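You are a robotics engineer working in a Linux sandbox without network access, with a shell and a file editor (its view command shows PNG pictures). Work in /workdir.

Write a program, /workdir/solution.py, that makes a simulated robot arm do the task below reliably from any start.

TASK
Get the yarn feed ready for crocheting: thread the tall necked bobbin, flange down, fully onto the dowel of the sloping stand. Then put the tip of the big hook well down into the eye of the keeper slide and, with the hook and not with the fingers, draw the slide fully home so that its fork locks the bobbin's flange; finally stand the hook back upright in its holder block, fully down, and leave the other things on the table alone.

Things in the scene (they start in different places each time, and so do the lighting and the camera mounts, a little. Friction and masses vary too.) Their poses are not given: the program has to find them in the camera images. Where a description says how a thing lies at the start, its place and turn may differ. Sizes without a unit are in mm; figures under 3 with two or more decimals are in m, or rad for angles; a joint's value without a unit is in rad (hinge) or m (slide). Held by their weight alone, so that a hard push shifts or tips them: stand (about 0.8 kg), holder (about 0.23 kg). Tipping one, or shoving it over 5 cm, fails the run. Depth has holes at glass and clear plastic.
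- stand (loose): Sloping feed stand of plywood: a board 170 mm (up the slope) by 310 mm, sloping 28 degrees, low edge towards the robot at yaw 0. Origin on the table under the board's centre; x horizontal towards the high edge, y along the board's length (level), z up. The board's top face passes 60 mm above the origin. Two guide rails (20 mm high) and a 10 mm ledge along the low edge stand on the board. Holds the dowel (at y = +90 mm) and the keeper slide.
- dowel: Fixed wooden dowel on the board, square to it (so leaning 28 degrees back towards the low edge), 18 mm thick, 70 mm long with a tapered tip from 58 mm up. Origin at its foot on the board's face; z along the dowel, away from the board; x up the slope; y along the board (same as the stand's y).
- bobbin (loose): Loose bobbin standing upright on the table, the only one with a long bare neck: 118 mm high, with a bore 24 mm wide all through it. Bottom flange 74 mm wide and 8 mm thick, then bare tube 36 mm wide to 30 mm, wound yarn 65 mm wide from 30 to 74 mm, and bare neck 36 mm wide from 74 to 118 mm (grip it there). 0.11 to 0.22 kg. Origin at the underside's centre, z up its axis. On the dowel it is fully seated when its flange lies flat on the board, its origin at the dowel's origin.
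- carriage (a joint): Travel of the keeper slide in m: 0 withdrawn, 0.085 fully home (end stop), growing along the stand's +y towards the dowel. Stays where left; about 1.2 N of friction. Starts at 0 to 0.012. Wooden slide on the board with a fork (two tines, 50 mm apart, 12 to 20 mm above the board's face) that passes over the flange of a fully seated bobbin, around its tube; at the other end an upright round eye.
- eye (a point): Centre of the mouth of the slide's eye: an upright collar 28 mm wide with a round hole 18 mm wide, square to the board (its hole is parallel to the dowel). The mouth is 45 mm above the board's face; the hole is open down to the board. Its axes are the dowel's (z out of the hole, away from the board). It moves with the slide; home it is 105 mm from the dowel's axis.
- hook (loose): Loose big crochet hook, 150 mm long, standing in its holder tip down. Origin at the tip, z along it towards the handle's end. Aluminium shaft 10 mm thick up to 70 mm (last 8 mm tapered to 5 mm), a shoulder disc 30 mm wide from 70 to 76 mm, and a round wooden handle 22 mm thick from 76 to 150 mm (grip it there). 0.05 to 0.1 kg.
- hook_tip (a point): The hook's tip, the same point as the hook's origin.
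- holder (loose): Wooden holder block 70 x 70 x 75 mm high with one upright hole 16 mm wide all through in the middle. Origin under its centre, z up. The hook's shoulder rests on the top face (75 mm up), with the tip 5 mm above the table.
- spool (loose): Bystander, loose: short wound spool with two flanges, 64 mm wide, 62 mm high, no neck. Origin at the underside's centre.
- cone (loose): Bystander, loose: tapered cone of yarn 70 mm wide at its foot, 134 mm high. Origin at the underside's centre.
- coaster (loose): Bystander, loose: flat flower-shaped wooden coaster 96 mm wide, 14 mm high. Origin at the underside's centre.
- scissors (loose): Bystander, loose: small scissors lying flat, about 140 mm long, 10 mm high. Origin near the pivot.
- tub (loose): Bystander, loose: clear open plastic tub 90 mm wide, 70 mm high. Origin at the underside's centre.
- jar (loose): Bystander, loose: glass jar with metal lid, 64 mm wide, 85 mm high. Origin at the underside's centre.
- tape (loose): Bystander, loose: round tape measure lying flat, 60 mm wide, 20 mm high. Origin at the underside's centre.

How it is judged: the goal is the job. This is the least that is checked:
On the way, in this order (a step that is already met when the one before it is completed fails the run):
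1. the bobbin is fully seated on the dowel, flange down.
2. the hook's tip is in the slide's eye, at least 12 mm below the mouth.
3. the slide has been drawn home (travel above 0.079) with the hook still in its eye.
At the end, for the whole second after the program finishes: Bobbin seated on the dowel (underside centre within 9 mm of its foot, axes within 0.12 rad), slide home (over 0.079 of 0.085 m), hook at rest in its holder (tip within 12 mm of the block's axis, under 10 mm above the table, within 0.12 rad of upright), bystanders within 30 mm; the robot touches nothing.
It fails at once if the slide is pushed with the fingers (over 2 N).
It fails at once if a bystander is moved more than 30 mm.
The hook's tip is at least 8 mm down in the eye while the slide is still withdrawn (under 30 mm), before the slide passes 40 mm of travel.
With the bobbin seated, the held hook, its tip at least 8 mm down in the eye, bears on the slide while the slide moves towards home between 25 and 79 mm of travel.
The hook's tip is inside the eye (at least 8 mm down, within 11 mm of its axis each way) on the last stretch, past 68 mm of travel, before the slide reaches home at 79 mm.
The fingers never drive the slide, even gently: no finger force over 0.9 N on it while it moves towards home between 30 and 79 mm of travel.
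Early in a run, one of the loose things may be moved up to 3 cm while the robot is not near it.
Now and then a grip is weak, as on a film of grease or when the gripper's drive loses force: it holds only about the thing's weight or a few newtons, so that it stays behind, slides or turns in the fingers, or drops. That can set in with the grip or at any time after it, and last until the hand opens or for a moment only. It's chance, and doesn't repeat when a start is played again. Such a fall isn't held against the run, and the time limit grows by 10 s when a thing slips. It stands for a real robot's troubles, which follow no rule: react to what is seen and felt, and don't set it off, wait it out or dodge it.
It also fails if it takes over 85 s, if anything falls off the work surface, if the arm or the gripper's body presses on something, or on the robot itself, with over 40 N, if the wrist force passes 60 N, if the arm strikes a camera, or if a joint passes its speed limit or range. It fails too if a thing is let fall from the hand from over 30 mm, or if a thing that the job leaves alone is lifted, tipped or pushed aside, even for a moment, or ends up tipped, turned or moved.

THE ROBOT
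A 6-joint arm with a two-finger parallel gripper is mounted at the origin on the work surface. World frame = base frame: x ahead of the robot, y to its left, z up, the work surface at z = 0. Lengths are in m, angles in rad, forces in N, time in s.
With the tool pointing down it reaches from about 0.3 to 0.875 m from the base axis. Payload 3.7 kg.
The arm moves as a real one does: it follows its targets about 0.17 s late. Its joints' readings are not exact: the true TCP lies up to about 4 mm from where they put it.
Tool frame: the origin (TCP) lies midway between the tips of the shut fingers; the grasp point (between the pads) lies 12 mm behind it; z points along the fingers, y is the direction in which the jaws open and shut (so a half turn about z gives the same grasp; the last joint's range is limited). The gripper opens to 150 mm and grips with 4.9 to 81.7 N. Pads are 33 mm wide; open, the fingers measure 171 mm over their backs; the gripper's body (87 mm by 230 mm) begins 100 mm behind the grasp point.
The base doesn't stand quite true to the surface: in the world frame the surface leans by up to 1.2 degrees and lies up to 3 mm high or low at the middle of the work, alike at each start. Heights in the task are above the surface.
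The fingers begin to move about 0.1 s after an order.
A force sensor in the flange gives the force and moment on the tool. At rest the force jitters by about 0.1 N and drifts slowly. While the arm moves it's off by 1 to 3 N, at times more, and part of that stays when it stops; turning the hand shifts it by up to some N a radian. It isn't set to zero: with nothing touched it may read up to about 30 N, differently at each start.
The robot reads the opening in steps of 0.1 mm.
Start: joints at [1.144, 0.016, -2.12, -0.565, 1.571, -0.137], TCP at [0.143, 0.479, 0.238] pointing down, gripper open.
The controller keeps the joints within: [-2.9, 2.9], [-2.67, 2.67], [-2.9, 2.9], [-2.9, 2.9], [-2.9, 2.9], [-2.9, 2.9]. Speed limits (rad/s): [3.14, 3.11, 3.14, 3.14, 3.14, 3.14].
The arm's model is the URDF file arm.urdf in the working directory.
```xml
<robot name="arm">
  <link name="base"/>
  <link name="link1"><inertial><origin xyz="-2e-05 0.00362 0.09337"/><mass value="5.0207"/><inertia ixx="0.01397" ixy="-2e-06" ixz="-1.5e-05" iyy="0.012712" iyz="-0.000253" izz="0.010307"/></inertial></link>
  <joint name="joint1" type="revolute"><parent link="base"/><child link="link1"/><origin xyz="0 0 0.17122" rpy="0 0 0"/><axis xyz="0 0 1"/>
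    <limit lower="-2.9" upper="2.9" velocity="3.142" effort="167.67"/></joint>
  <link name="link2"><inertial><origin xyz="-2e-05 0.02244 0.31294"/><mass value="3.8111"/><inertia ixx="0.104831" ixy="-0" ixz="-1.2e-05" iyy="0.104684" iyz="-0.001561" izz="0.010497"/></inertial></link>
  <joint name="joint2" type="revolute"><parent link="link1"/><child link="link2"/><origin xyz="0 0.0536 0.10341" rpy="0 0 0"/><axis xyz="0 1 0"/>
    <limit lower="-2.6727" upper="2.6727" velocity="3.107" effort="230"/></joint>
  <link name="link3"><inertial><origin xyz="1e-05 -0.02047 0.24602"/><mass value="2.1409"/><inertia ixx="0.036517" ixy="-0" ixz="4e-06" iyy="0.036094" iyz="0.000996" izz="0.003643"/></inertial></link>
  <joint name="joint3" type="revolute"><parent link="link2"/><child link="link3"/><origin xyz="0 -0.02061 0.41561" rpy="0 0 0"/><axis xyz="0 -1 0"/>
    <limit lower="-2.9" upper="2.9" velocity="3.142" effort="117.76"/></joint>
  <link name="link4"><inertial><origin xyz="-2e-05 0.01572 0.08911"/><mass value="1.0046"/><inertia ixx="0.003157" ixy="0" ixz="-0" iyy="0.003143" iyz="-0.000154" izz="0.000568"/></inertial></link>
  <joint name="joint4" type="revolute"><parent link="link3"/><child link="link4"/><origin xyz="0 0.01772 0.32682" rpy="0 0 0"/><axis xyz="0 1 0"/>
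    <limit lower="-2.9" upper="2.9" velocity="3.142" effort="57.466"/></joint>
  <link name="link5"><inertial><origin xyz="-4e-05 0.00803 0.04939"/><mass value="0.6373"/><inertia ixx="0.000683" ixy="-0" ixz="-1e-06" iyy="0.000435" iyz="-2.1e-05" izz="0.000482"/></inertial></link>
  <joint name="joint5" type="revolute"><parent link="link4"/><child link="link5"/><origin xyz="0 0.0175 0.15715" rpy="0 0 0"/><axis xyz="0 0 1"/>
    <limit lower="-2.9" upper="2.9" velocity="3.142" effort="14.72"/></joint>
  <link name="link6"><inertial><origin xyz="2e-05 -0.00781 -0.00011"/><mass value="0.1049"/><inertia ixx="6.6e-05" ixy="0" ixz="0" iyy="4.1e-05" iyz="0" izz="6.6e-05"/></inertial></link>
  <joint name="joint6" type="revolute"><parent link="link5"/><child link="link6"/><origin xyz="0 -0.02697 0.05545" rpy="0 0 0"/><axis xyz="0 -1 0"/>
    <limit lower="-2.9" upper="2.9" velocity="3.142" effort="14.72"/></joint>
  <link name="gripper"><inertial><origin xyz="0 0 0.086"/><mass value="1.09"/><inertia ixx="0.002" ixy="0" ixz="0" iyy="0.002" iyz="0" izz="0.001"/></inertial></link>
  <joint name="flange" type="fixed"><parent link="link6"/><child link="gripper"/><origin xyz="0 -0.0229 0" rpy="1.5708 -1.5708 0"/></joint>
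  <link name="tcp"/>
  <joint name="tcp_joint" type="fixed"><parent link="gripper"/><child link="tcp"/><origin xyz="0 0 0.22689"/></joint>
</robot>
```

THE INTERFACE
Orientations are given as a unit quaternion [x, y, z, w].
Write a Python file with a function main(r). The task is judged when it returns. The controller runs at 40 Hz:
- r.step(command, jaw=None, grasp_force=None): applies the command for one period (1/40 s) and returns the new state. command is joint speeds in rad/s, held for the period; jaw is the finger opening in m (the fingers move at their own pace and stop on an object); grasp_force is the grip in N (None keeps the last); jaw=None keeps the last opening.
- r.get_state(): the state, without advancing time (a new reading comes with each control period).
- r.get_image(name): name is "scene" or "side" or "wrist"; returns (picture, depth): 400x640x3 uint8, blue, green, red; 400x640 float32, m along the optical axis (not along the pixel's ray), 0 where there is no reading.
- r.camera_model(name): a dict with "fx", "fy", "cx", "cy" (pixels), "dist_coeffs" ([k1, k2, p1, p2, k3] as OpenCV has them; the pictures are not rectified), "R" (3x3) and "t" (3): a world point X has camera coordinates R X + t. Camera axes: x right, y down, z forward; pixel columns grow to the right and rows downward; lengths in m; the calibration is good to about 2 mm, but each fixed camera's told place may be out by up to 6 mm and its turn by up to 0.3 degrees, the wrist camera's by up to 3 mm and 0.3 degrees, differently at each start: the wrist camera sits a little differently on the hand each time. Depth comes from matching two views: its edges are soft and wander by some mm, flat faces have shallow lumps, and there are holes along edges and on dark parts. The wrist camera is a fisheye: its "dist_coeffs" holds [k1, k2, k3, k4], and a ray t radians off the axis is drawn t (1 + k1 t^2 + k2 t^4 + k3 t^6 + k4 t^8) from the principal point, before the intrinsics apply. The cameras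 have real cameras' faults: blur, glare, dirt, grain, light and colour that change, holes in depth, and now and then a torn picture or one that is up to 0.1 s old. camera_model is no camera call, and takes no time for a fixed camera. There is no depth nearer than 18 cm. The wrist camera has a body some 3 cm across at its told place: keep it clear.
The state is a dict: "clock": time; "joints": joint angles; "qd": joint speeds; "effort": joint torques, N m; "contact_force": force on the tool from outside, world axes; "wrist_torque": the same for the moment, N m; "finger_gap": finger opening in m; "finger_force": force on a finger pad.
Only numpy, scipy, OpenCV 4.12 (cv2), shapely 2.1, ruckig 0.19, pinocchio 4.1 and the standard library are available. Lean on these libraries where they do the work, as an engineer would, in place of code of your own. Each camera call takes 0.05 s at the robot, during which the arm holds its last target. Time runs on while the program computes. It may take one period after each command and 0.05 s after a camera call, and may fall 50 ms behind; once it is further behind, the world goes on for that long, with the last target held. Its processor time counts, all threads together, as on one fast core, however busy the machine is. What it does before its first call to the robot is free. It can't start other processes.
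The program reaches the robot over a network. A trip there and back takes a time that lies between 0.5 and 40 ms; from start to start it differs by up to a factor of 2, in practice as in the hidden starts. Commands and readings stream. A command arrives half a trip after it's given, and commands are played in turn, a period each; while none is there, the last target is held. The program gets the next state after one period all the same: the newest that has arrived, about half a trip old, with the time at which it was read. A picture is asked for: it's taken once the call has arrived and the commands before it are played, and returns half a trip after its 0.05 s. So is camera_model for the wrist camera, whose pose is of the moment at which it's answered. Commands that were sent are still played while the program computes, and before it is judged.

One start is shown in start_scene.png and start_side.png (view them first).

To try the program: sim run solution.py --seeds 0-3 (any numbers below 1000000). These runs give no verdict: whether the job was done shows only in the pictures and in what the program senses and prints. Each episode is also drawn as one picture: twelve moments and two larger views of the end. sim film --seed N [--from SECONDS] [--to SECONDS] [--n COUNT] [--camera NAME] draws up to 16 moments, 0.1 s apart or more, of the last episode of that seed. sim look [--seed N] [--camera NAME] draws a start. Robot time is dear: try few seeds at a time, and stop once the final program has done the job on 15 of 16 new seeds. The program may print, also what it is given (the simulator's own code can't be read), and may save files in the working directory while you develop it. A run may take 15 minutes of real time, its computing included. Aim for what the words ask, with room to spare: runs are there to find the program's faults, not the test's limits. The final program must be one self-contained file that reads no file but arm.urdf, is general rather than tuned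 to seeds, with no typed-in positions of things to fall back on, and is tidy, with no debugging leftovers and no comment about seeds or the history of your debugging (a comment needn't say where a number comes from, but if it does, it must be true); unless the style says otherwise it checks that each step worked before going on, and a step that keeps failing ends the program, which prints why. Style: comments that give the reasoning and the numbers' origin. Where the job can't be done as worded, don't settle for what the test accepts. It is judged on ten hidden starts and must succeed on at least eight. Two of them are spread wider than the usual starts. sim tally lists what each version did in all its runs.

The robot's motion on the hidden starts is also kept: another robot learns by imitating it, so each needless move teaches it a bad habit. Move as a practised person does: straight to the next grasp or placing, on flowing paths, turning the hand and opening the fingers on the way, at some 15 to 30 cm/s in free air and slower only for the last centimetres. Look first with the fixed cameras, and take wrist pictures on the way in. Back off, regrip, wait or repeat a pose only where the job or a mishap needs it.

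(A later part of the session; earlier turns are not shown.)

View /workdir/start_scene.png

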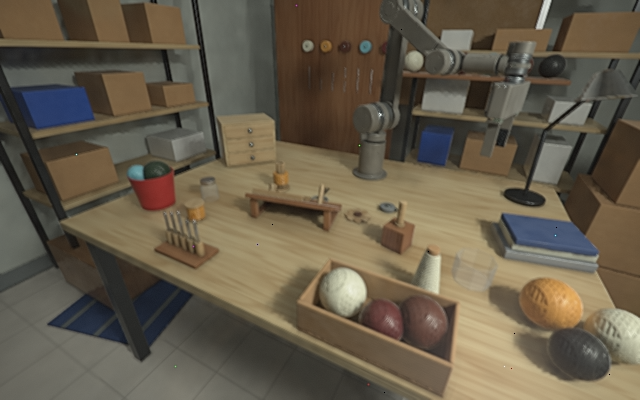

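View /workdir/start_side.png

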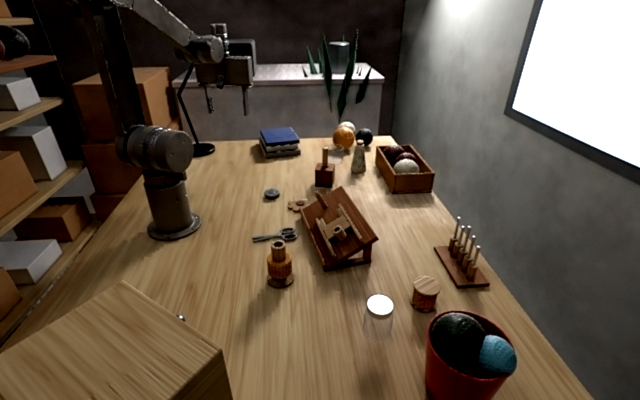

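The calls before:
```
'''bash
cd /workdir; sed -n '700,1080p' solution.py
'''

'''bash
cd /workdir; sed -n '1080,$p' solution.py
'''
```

```text
def forward(q):
    pin.framesForwardKinematics(MODEL, DATA, q)
    return DATA.oMf[TCP].homogeneous


def solve(T, q, rounds):
    """Damped Newton steps from q towards the tool pose T."""
    for _ in range(rounds):
        now = forward(q)
        error = np.r_[T[:3, 3] - now[:3, 3], pin.log3(T[:3, :3] @ now[:3, :3].T)]
        J = pin.computeFrameJacobian(MODEL, DATA, q, TCP, pin.LOCAL_WORLD_ALIGNED)
        step = np.linalg.solve(J.T @ J + 1e-5 * np.eye(6), J.T @ error)
        q = q + step / max(1.0, abs(step).max() / 0.5)
    return q


def coordinates(T):
    """Position, tilt and yaw of the hand. Straight lines in these never tilt it more than their
    ends do, and with the yaw kept within half a turn of the azimuth they never wind up joint 6."""
    tilt = swing(-UP, T[:3, 2])
    bearing = azimuth(T[:3, 3])
    yaw = azimuth(pin.exp3(-tilt) @ T[:3, 0])
    return np.r_[T[:3, 3], tilt[:2], bearing + wrap(yaw - bearing)]


def hand_pose(c):
    return pose(pin.exp3(np.array([c[3], c[4], 0])) @ pin.exp3(UP * c[5]) @ DOWN, c[:3])


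def reachable(T):
    """Whether the arm can take this pose with room to spare, elbow up as it starts."""
    bearing = azimuth(T[:3, 3])
    q = solve(T, np.array([bearing, 0.3, -1.8, -0.5, np.pi / 2, bearing - coordinates(T)[5]]), 12)
    if norm(forward(q) - T) > 1e-3:
        return False
    # Folded to near its limit the elbow brings joint 4 onto the shoulder; stretched, it is singular.
    return (-2.72 < q[2] < -0.45 and 0.4 < q[4] < np.pi - 0.4 and abs(q).max() < 2.75
            and min(DATA.oMi[j].translation[2] for j in (4, 6)) > 0.18)


class Stroke:
    """A jerk-limited straight move by delta. Strokes add up, so overlapping ones round corners."""

    def __init__(self, delta, speed, start):
        self.delta, self.start = delta, start
        length = max(norm(delta[:3]), 0.2 * norm(delta[3:]), 1e-4)  # 1 rad counts as 0.2 m
        move = ruckig.InputParameter(1)
        move.target_position = [1.0]
        move.max_velocity, move.max_acceleration, move.max_jerk = [speed / length], [0.8 / length], [4.0 / length]
        self.profile = ruckig.Trajectory(1)
        ruckig.Ruckig(1).calculate(move, self.profile)
        self.duration = self.profile.duration

    @property
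    def end(self):
        return self.start + self.duration

    def at(self, t):
        return self.delta * self.profile.at_time(min(max(t - self.start, 0), self.duration))[0][0]


class Arm:
    """Plays strokes on the robot, and takes its pictures."""

    def __init__(self, robot):
        self.robot = robot
        self.state = robot.get_state()
        self.history = [self.state]
        self.q = np.array(self.state["joints"])
        self.origin, self.strokes, self.t = coordinates(forward(self.q)), [], 0.0
        self.jaw, self.watch = self.state["finger_gap"], None
        self.lenses = {n: Lens(robot.camera_model(n), n == "wrist") for n in ("scene", "side", "wrist")}
        self.mount = inv(forward(self.q)) @ self.lenses["wrist"].pose
        self.last_step = time.process_time()

    def at(self, t, more=()):
        return self.origin + sum(s.at(t) for s in [*self.strokes, *more])

    def goal(self):
        return hand_pose(self.at(np.inf))

    def hand(self):
        return forward(np.array(self.state["joints"]))

    def remaining(self):
        return max([s.end - self.t for s in self.strokes], default=0.0)

    def reading(self, name, samples):
        return np.mean([s[name] for s in self.history[-samples:]], 0)

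    def bumped(self):
        """A jump in force well beyond the 3 N or so by which the sensor errs in motion."""
        return norm(self.reading("contact_force", 2) - self.reading("contact_force", 24)) > 7

    def move(self, T, speed):
        self.strokes.append(Stroke(coordinates(T) - self.at(np.inf), speed, self.t))

    def step(self, rate=1.0):
        # Slow the path's clock where a joint would pass 2.2 rad/s (the limits are 3.1).
        q = solve(hand_pose(self.at(self.t + rate * DT)), self.q, 2)
        share = min(1.0, 2.2 * DT / max(abs(q - self.q).max(), 1e-9))
        self.t += share * rate * DT
        speeds = share * (q - self.q) / DT
        self.q = self.q + speeds * DT
        self.origin = self.origin + sum(s.delta for s in self.strokes if s.end <= self.t)
        self.strokes = [s for s in self.strokes if s.end > self.t]
        self.state = self.robot.step(speeds, jaw=self.jaw, grasp_force=GRIP)
        self.history.append(self.state)
        self.last_step = time.process_time()
        if self.watch:
            self.watch()

    def pace(self):
        """Send the next command if computing has used up most of a period."""
        if self.strokes and time.process_time() - self.last_step > 0.7 * DT:
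            self.step()

    def wait(self, seconds, until=lambda: False):
        """Carry on for a time; True if until() cut it short."""
        end = self.t + seconds
        while self.t < end - 1e-9:
            self.step()
            if until():
                return True
        return False

    def run(self, lead=0.0, until=lambda: False):
        """Carry on until the strokes have only lead seconds left (negative: wait out the lag)."""
        return self.wait(self.remaining() - lead, until)

    def halt(self):
        """Stop at once: the target runs 0.17 s ahead, so it is called back to where the arm is."""
        self.origin, self.strokes = coordinates(self.hand()), []

    def stop(self):
        """Halt if slow, as when about to touch something; otherwise brake along the path."""
        if norm(self.at(self.t)[:3] - self.hand()[:3, 3]) < 0.02:
            self.halt()
            return
        for rate in np.linspace(1, 0, 12):
            self.step(rate)
        self.origin, self.strokes = self.at(self.t), []

    def fixed_views(self):
        return [View(self.lenses[n], self.robot.get_image(n)[1], self.lenses[n].pose) for n in ("scene", "side")]

    def wrist_view(self):
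        """A wrist picture and the hand's pose when it was taken, 0.05 s before it came back."""
        depth = self.robot.get_image("wrist")[1]
        self.state = self.robot.get_state()
        self.history.append(self.state)
        self.last_step = time.process_time()
        clocks, joints = zip(*[(s["clock"], s["joints"]) for s in self.history[-8:]])
        hand = forward(np.array([np.interp(clocks[-1] - 0.05, clocks, q) for q in np.transpose(joints)]))
        return View(self.lenses["wrist"], depth, hand @ self.mount), hand


# --------------------------------------------------------------------------------------- job

FAST = 0.28     # m/s in free air
BRISK = 0.16    # along a thing's axis, with nothing to hit
CAREFUL = 0.08  # while one part slides in another
LOOKING = 0.05  # during a wrist picture
FEELING = 0.015  # over the last few mm to a contact; the arm is stiff and answers late
TRIES = 6


def grasp_at(height, lean, offset):
    """The hand in a thing's frame, leaning from its axis towards its +x side."""
    return shift(x=offset, z=height) @ turn(y=lean) @ pose(DOWN) @ shift(z=PAD)


class Job:
    def __init__(self, robot):
        self.arm = Arm(robot)
        self.world = World(self.arm.pace)
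        self.load = self.held = None  # the thing in the hand, and its pose in the hand's frame
        self.width = self.opening = None  # of the fingers on that thing, and open round it
        self.fussy = False            # whether a weak grip is reason to break off what is being done
        self.bobbin_home = None       # a spot known to be free, for setting the bobbin down

    # ---- moving

    def clearance(self, hand, obstacles, gap, table, thing=None, held=None):
        """How far the hand, and the thing it holds, stay from the obstacles and the table."""
        p = to_local(hand, obstacles)
        p = p[(p * p).sum(1) < 0.33 ** 2]
        room = hand_distance(p, gap).min(initial=1)
        lowest = np.array([(x, y * (gap / 2 + 0.0105), 0) for x in (-0.0165, 0.0165) for y in (-1, 1)])
        if thing is not None:
            room = min(room, thing.shape.distance(to_local(held, p)).min(initial=1))
            lowest = np.vstack([lowest, to_world(held, thing.shape.points[:200])])
        return min(room, to_local(table, to_world(hand, lowest))[:, 2].min())

    def room(self, hand, obstacles):
        """The clearance of the hand as it is now, open or loaded."""
        gap = self.arm.jaw if self.load is None else self.width
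        return self.clearance(hand, obstacles, gap, (self.load or self.world).table, self.load, self.held)

    def travel(self, goal):
        """Set off for goal along the lowest arc that keeps 3 cm from everything."""
        arm = self.arm
        obstacles = self.world.obstacles(without=self.load)
        start, end = arm.at(np.inf), coordinates(goal)
        needed = min(0.03, self.room(goal, obstacles) - 0.003)
        lift, best = np.r_[UP, 0, 0, 0], None
        for level in min(start[2], end[2]) + np.arange(0, 0.2, 0.025):
            rise, fall = max(level - start[2], 0), max(level - end[2], 0)
            up = Stroke(lift * rise, 0.8 * FAST, arm.t)
            across = Stroke(end - start + lift * (fall - rise), FAST, arm.t + 0.35 * up.duration * (rise > 0))
            down = Stroke(-lift * fall, 0.8 * FAST, arm.t)
            down.start = max(across.end - 0.8 * down.duration, arm.t)
            strokes = [up, across, down]
            # At first the hand is still next to what it leaves: there it need only not get nearer.
            rooms = np.array([self.room(hand_pose(arm.at(t, strokes)), obstacles)
                              for t in np.linspace(arm.t, down.end, 20)])
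            margin = (rooms - np.minimum(needed, np.maximum.accumulate(rooms) - 0.001)).min()
            if best is None or margin > best[0] + 0.0005:
                best = margin, strokes
            if margin >= 0:
                break
        arm.strokes += best[1]

    def go_on(self, lead):
        """Carry on with the strokes under way, in what should be free air."""
        if self.arm.run(lead, until=self.arm.bumped):
            self.arm.halt()
            raise Mishap("the hand bumped into something")

    def withdraw(self, direction, engaged):
        """Back straight out by engaged, and run on 3 cm, into which the next move blends."""
        arm = self.arm
        start = arm.goal()
        arm.move(moved(start, (engaged + 0.03) * direction), BRISK)
        arm.run(until=lambda: (arm.at(arm.t)[:3] - start[:3, 3]) @ direction > engaged)

    def extract(self, direction):
        """Withdraw the held thing until it is free of whatever it stands in or on."""
        obstacles = self.world.obstacles(without=self.load)
        start = self.arm.goal()
        self.withdraw(direction, next((d for d in np.arange(0.005, 0.085, 0.005)
                                       if self.room(moved(start, d * direction), obstacles) > 0.009), 0.085))

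    def close_in(self, aim, look):
        """Travel to a gate, taking a wrist picture over the last 3 cm and steering by it.

        aim() gives the gate and the direction back from it as now believed; look(view, hand)
        updates the belief. The picture is taken once all motion is along that direction, so that
        a late picture errs only along it.
        """
        arm = self.arm
        gate, back = aim()
        self.travel(moved(gate, 0.03 * back))
        self.go_on(lead=0.2)
        arm.move(gate, LOOKING)
        self.go_on(lead=arm.remaining() - 0.4)
        trouble = Mishap("the aim would not settle")
        for _ in range(4):
            try:
                look(*arm.wrist_view())
            except Unseen as mishap:  # a torn picture, perhaps
                trouble = mishap
                self.go_on(lead=-0.15)
                continue
            gate, back = aim()
            change = coordinates(gate) - arm.at(np.inf)
            # Over a short correction the joint readings' errors stay the same. After a long one,
            # look again from as high as before: lower down the held thing hides its target.
            if norm(change[:3]) < 0.025 and norm(change[3:]) < 0.06:
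                arm.move(gate, BRISK)
                self.go_on(lead=0.3)
                return
            arm.move(moved(gate, 0.02 * back), BRISK)
            self.go_on(lead=0.0)
            arm.move(gate, LOOKING)
            self.go_on(lead=arm.remaining() - 0.2)
        raise trouble

    def press(self, goal, way, beyond, resisted):
        """Move along way to goal, and feel on for a contact up to beyond (0 if none is expected),
        stopping as soon as resisted(). Returns how far short of goal the hand stopped."""
        arm = self.arm
        met = False
        if beyond:
            arm.move(moved(goal, -0.004 * way), CAREFUL)
            met = arm.run(lead=0.15, until=resisted)
        if not met:
            arm.move(moved(goal, beyond * way), FEELING if beyond else CAREFUL)
            met = arm.run(lead=-0.1, until=resisted)
        if met:
            arm.halt()
        short = (goal[:3, 3] - arm.hand()[:3, 3]) @ way
        return short

    def lower(self, goal, up, beyond):
        """Press down to goal, against up. 4 N is clear of the sensor's error in slow motion."""
        zero = self.arm.reading("contact_force", 10)
        return self.press(goal, -up, beyond, lambda: (self.arm.reading("contact_force", 2) - zero) @ up > 4)

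    # ---- taking and leaving things

    def heading(self, T):
        """The side to come from for something on the table: between the arm's line and the stand's,
        which shares out the turning of the wrist."""
        angle = (azimuth(T[:3, 3]) + azimuth(self.world.stand.pose[:3, 0])) / 2
        return np.array([np.cos(angle), np.sin(angle), 0])

    def choose_side(self, thing, held, width, socket, freely=True):
        """The x axis with which to put a held thing into a socket, or None if the arm cannot.

        On the stand the hand leans up the slope if it can: it is then nearest to upright, and the
        slide's pull comes square onto a pad rather than twisting the hook between the pads.
        """
        obstacles = self.world.obstacles(without=thing)
        if socket[2, 2] > 0.95:
            socket, freely = facing(socket, self.heading(socket)), True
        for roll in [0, 25, -25] + freely * [50, -50, 75, -75, 100, -100, 125, -125]:
            T = socket @ turn(z=np.radians(roll))
            low, high = T @ inv(held), T @ shift(z=0.115) @ inv(held)
            if reachable(low) and reachable(high) and self.clearance(low, obstacles, width + 0.02, thing.table) > 0.008:
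                return T[:3, 0]
        return None

    def plan_grasp(self, thing, sockets):
        """Choose the side to come from, the grasp, its width and the fingers' opening, such that
        the thing can then be put into each of the sockets. None if there is no such grasp.

        Square to the board, the hand would fold the arm onto its shoulder at a near stand. Gripped
        at a lean of 20 degrees, a thing meets the board with the hand almost upright, and its lower
        end is in plain sight of the wrist camera. A fallen thing needs a steeper lean, from above.
        """
        obstacles = self.world.obstacles(without=thing)
        if thing.standing():
            side = self.heading(thing.pose) if thing.pose[2, 2] > 0.95 else UP
            rolls, leans, offsets = [0, 20, -20, 40, -40, 65, -65, 90, -90], [20, 28, 12, 36], [0]
            spares = [0.066, 0.024]  # the first lets the fingers pass a thing that is moved by 3 cm
        else:
            side, spares = UP, [0.03, 0.016]
            rolls, leans, offsets = [0, 15, -15, 30, -30, 45, -45], [55, 45, 65, 75, 90, 105], [0, 0.005, 0.009]
        # With the camera on its far side a thing could not be seen into a socket.
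        spins = [np.eye(4)] if sockets else [np.eye(4), turn(z=np.pi)]
        fits, best = {}, (0.001, None)
        for spin, (height, width), roll, spare, lean, offset in product(spins, thing.holds, rolls, spares, leans, offsets):
            self.arm.pace()
            T = facing(thing.pose, side) @ turn(z=np.radians(roll))
            grasp = grasp_at(height, np.radians(lean), offset) @ spin
            hands = [moved(T @ grasp, d * thing.way_out()) for d in (0, 0.04, 0.11)]
            if not (fits.get((height, lean), True) and reachable(hands[0]) and reachable(hands[-1])):
                continue
            room = min(self.clearance(hand, obstacles, width + spare, thing.table) for hand in hands)
            if room > best[0]:
                fits[height, lean] = all(self.choose_side(thing, inv(grasp), width, s, not thing.standing()) is not None
                                         for s in sockets)
                if fits[height, lean]:
                    best = room, (T[:3, 0], grasp, width, width + spare)
                    if room > (0.018 if thing.standing() else 0.003):
                        break
        return best[1]

    def pick(self, thing, sockets):
        plan = self.plan_grasp(thing, sockets)
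        if plan is None and not thing.standing():
            self.lay_out(thing)
            plan = self.plan_grasp(thing, sockets)
        self.take(thing, plan)

    def lay_out(self, thing):
        """Move a fallen thing to a free place close by, lying across the arm's line, where it can
        be taken at a useful lean. Pointing away from the base, it leaves the elbow no room."""
        arm = self.arm
        self.take(thing, self.plan_grasp(thing, []))
        obstacles = self.world.obstacles(without=thing)
        here = to_local(thing.table, to_world(thing.pose, UP * thing.length / 2))
        radius = norm(thing.shape.points[:, :2], axis=1).max()
        next_grasp = grasp_at(thing.holds[0][0], np.radians(55), 0.015)
        for dx, dy in sorted(product(span(0.2, 0.04), repeat=2), key=norm):
            middle = here + (dx, dy, radius - here[2])
            for yaw in azimuth(middle) + np.radians([60, -60, 90, -90, 120, -120]):
                arm.pace()
                T = thing.table @ pose(p=middle) @ turn(z=yaw) @ turn(y=-np.pi / 2) @ shift(z=-thing.length / 2)
                hands = [T @ inv(self.held), T @ next_grasp]
```

```text
                hands = [T @ inv(self.held), T @ next_grasp]
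                if (norm(middle[:2]) > 0.42 and thing.shape.distance(to_local(T, obstacles)).min() > 0.035
                        and all(reachable(h) and reachable(moved(h, 0.11 * UP)) for h in hands)
                        and all(self.clearance(moved(h, 0.01 * UP), obstacles, self.opening, thing.table) > 0.005
                                for h in hands)):
                    self.travel(moved(hands[0], 0.05 * UP))
                    self.go_on(lead=0.2)
                    self.lower(hands[0], UP, 0.005)
                    self.release(thing.table)
                    return self.withdraw(UP, 0.03)
        raise Failure(f"there is no room to lay the {thing.name} down")

    def take(self, thing, plan):
        if plan is None:
            raise Failure(f"there is no way to grasp the {thing.name} where it is")
        arm, world = self.arm, self.world
        side, grasp, self.width, self.opening = plan
        arm.jaw = self.opening
        in_holder = thing is world.hook and thing.rests_at(world.rest())

        def hand():
            return facing(thing.pose, side) @ grasp

        def look(view, _):
            if in_holder:
                world.see_holder(view, 0.042)
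                thing.pose, thing.table = world.rest(), world.holder.table
            world.see_loose(view, thing, 0.0 if in_holder else 0.042)

        # At the gate the fingertips are still 1 cm above the thing.
        above = thing.length - grasp[2, 3] + 0.017 if thing.standing() else 0.05
        self.close_in(lambda: (moved(hand(), above * thing.way_out()), thing.way_out()), look)
        arm.move(hand(), BRISK)
        self.go_on(lead=0.15)

        # A last glance with the fingers round it, for it may have been moved since the look.
        view, _ = arm.wrist_view()
        before, table = thing.pose, thing.table
        with suppress(Unseen):
            world.see_loose(view, thing, 0.035)
        thing.pose, thing.table = table @ inv(thing.table) @ thing.pose, table  # heights as seen when slow
        if norm((thing.pose - before)[:2, 3]) > 0.005:
            arm.move(hand(), BRISK)
            self.go_on(lead=0.15)
        else:
            thing.pose = before
        arm.jaw = 0.0  # the fingers take longer to arrive than the lagging arm
        arm.step()
        if thing is world.bobbin:
            with suppress(Unseen):  # the stand is often in this picture, and may have been moved too
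                world.see_stand(view, 0.042)
            if thing.pose[2, 2] > 0.99:
                self.bobbin_home = to_local(thing.table, thing.pose[:3, 3])

        # A grip that is weak from the first, or goes weak on the way up, is opened and made again.
        for _ in range(3):
            arm.jaw = 0.0
            firm = arm.wait(1.0, until=lambda: arm.state["finger_force"] > 0.8 * GRIP)
            if abs(arm.state["finger_gap"] - self.width) > 0.005:
                break
            if firm:
                self.load, self.held, self.fussy, arm.watch = thing, inv(grasp), True, self.watch_grip
                try:
                    return self.extract(thing.way_out())
                except WeakGrip as mishap:
                    self.report(mishap)
                    arm.stop()
                    self.lower(hand(), thing.way_out(), 0.002)
            self.load = arm.watch = None
            self.open_fingers()
            arm.move(hand(), BRISK)
        raise Mishap(f"the fingers got no firm grip on the {thing.name}")

    def weak(self):
        """Whether the fingers' force has been low for 0.3 s; shorter dips pass before anything could be done."""
        return max(s["finger_force"] for s in self.arm.history[-12:]) < 0.5 * GRIP

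    def watch_grip(self):
        arm, thing = self.arm, self.load
        if arm.state["finger_gap"] < 0.7 * self.width:
            thing.pose = arm.hand() @ self.held
            self.load = arm.watch = None
            raise Mishap(f"the {thing.name} slipped out of the fingers")
        if self.fussy and self.weak():
            self.fussy = False
            raise WeakGrip(f"the grip on the {thing.name} has gone weak")

    def open_fingers(self):
        arm = self.arm
        arm.jaw = self.opening
        if not arm.wait(1.5, until=lambda: arm.state["finger_gap"] > self.width + 0.008):
            raise Failure("the fingers do not open")

    def release(self, table):
        self.load.pose, self.load.table = self.arm.hand() @ self.held, table
        self.load = self.arm.watch = None
        self.open_fingers()

    def insert(self, socket, mouth, depth, beyond, see):
        """Bring the held thing's origin down the z axis of socket(), through height mouth to depth."""
        arm, thing = self.arm, self.load
        side = self.choose_side(thing, self.held, self.width, socket())
        if side is None:
            raise BadGrip(f"the {thing.name} cannot be put in place as it is held")

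        def hand(height):
            return facing(socket(), side) @ shift(z=height) @ inv(self.held)

        shifts = 0

        def look(view, seen_from):
            nonlocal shifts
            before = self.held
            self.held = self.world.see_held(view, thing, seen_from, before, arm.state["finger_gap"])
            see(view)
            # One slip is steered out. A thing that slips again swings freely, and would turn back
            # as fast as the hand turned to right it; one held by its very end would not stay.
            shifts += before[:3, 2] @ self.held[:3, 2] < np.cos(0.06)
            at_end = to_local(self.held, -UP * PAD)[2] > thing.length + 0.002
            if (self.fussy and (shifts > 1 or at_end)) or not (reachable(hand(depth)) and reachable(hand(mouth))):
                raise BadGrip(f"the {thing.name} has shifted in the fingers")

        self.close_in(lambda: (hand(mouth + 0.015), socket()[:3, 2]), look)
        self.fussy = False  # from here on, were it to slip, it would slip into place
        if self.lower(hand(depth), socket()[:3, 2], beyond) > 0.007:
            raise Mishap(f"the {thing.name} met something on its way in")

    def stand_hook(self):
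        world = self.world
        self.fussy = False  # this is where it would be set down anyway
        self.insert(lambda: world.holder.pose, HOLDER_TOP, HOOK_REST, 0.003, lambda view: world.see_holder(view, 0.021))
        self.release(world.holder.table)

    def stand_bobbin(self):
        world, bobbin = self.world, self.world.bobbin
        self.fussy = False

        def see(view):
            bobbin.table = fit_table(view.near(to_world(bobbin.table, self.bobbin_home), 0.25), bobbin.table)

        self.insert(lambda: bobbin.table @ pose(p=self.bobbin_home), 0.005, 0.0, 0.004, see)
        self.release(bobbin.table)

    def leave(self, thing):
        """Lift the open fingers clear over the top of a thing."""
        self.withdraw(thing.way_out(), max(thing.length - to_local(thing.pose, self.arm.goal()[:3, 3])[2], 0) + 0.005)

    # ---- mishaps

    def report(self, mishap):
        print(f"At {self.arm.state['clock']:.1f} s {mishap}.")

    def look_over(self, thing, point, lowest):
        """Set off for a pose over a point, as low as is allowed and safe. Leaning inwards takes
        the fingers' depth shadow off what is below the hand."""
        obstacles = self.world.obstacles(without=thing)
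        reach = np.clip(norm(point[:2]) + 0.02, 0.36, 0.66)
        for z in np.arange(lowest, 0.31, 0.04):
            hand = turn(z=azimuth(point)) @ shift(x=reach, z=z) @ turn(y=0.35) @ pose(DOWN)
            if reachable(hand) and self.room(hand, obstacles) > 0.05:
                return self.travel(hand)

    def likely_places(self, thing):
        """Where it was lost, anything new in the fixed cameras' pictures, and round the stand."""
        world = self.world
        yield thing.pose[:3, 3]
        points = world.unexplained(np.vstack(world.level(self.arm.fixed_views())), 0.025, without=thing)
        height = to_local(world.table, points)[:, 2]
        for cluster in world.strays(points[(height > 0.016) & (height < 0.13)], thing)[:2]:
            yield cluster.mean(0)
        yield from to_world(world.stand.pose, np.array([(-0.15, 0.15, 0), (-0.15, -0.15, 0), (0.15, 0, 0)]))

    def recapture(self, thing):
        """Find a thing that is not in the hand, and wait until it lies still."""
        arm, world = self.arm, self.world
        arm.jaw = self.opening
        arm.wait(0.2)
        self.withdraw(thing.way_out(), 0.01)
        places, visited = self.likely_places(thing), []
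        for _ in range(16):
            self.go_on(lead=-0.2)
            view, hand = arm.wrist_view()
            found, doubtful = world.find(view, thing, hand, arm.state["finger_gap"])
            doubtful = [p for p in doubtful if all(norm(p - v) > 0.05 for v in visited)]
            if found:
                before = thing.pose
                arm.wait(0.2)
                with suppress(Unseen):
                    world.see_loose(arm.wrist_view()[0], thing, 0.007)
                    if norm((thing.pose - before)[:3, 3]) < 0.004:
                        return
            elif doubtful:
                visited.append(doubtful[0])
                self.look_over(thing, doubtful[0], max(0.14, doubtful[0][2] + 0.1))
            elif (place := next(places, None)) is not None:
                self.look_over(thing, place, 0.26)
            else:
                break
        raise Failure(f"the {thing.name} is not to be found at rest")

    def recover(self, thing, regrip):
        """Get back to a state from which a step can start: thing held in the clear, or seen at rest."""
        self.fussy = False
        self.arm.stop()
        if self.load is None:
            self.recapture(thing)
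            return
        axis = (self.arm.goal() @ self.held)[:3, 2]
        if self.room(self.arm.goal(), self.world.obstacles(without=thing)) < 0.025:
            self.extract(axis if axis[2] > 0.7 else UP)
        if regrip or self.weak():
            (self.stand_bobbin if thing is self.world.bobbin else self.stand_hook)()
            self.leave(thing)
        else:
            self.fussy = True

    def persist(self, step, thing):
        mishap = None
        for attempt in range(TRIES):
            try:
                if mishap:
                    self.recover(thing, regrip=isinstance(mishap, BadGrip) or attempt > 2)
                return step()
            except Mishap as error:
                mishap = error
                self.report(mishap)
        raise Failure(f"{step.__name__} went wrong {TRIES} times; last, {mishap}")

    # ---- the three steps

    def thread_bobbin(self):
        world, bobbin = self.world, self.world.bobbin
        if self.load is None:
            if bobbin.rests_at(world.seat()):
                return
            self.pick(bobbin, [world.seat()])
        self.insert(world.seat, DOWEL_TOP, 0.0, 0.003, lambda view: world.see_stand(view, 0.042, 0.15))
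        self.release(world.stand.table)
        view, _ = self.arm.wrist_view()
        self.leave(bobbin)
        world.see_loose(view, bobbin, 0.007)
        if not bobbin.rests_at(world.seat()):
            raise Mishap("the bobbin is not seated")

    def draw_slide(self):
        arm, world, hook = self.arm, self.world, self.world.hook
        if self.load is None:
            self.pick(hook, [world.eye(), world.holder.pose])
        depth = 0.026  # over twice the depth asked for, and 19 mm short of the board
        self.insert(world.eye, EYE_TOP, EYE_TOP - depth, 0.0, lambda view: world.see_stand(view, 0.028, 0.15))
        along = world.stand.pose[:3, 1]

        # The pull is read from the wrist's moment, whose long lever makes it far steadier than the
        # force. Measured, the slide takes 1.7 N at speed and the stand begins to slip near 3 N.
        lever = np.cross((arm.goal() @ self.held)[:3, 3] - to_world(arm.goal(), -UP * TOOL_LENGTH), along)
        zero = arm.reading("wrist_torque", 4)
        for slack, limit in ((EYE_PLAY, 2.3), (EYE_PLAY, 3.0), (2 * EYE_PLAY, 4.5)):
            def resisted():
                return (zero - arm.reading("wrist_torque", 2)) @ lever / (lever @ lever) > limit

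            # The travel may be misjudged by 3 mm or so either way, so the end stop is felt for.
            self.press(moved(arm.goal(), along * (STROKE - world.travel + slack - 0.002)), along, 0.008, resisted)
            view, hand = arm.wrist_view()
            arm.move(moved(arm.goal(), -along * EYE_PLAY), CAREFUL)  # off the eye's wall, not to drag on it
            self.held = world.see_held(view, hook, hand, self.held, arm.state["finger_gap"])
            world.see_stand(view, 0.007, 0.15)
            if world.travel > STROKE - 0.004:
                return
        raise BadGrip("the slide does not come home")

    def stow_hook(self):
        arm, world, hook = self.arm, self.world, self.world.hook
        if self.load is None and not hook.rests_at(world.rest()):
            self.pick(hook, [world.holder.pose])
        elif self.load is hook and self.room(arm.goal(), world.obstacles(without=hook)) < 0.009:
            self.extract(world.eye()[:3, 2])
        if self.load is hook:
            self.stand_hook()
            self.leave(hook)
        view, _ = arm.wrist_view()
        world.see_holder(view, 0.007)
        world.see_loose(view, hook, 0.007)
        if not hook.rests_at(world.rest()):
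            raise Mishap("the hook is not down in its holder")

    def run(self):
        world = self.world
        for attempt in range(TRIES):
            try:
                world.survey(self.arm.fixed_views(), self.arm.hand(), self.arm.jaw)
                break
            except Unseen as mishap:
                if attempt == TRIES - 1:
                    raise Failure(str(mishap))
        self.persist(self.thread_bobbin, world.bobbin)
        self.persist(self.draw_slide, world.hook)
        self.persist(self.stow_hook, world.hook)
        self.arm.run(lead=-0.15)


def main(r):
    job = Job(r)
    try:
        job.run()
        print("Done: bobbin seated, slide home, hook back in its holder.")
    except Failure as failure:
        job.arm.watch = None
        job.arm.stop()
        print(f"Stopped: {failure}.")
```

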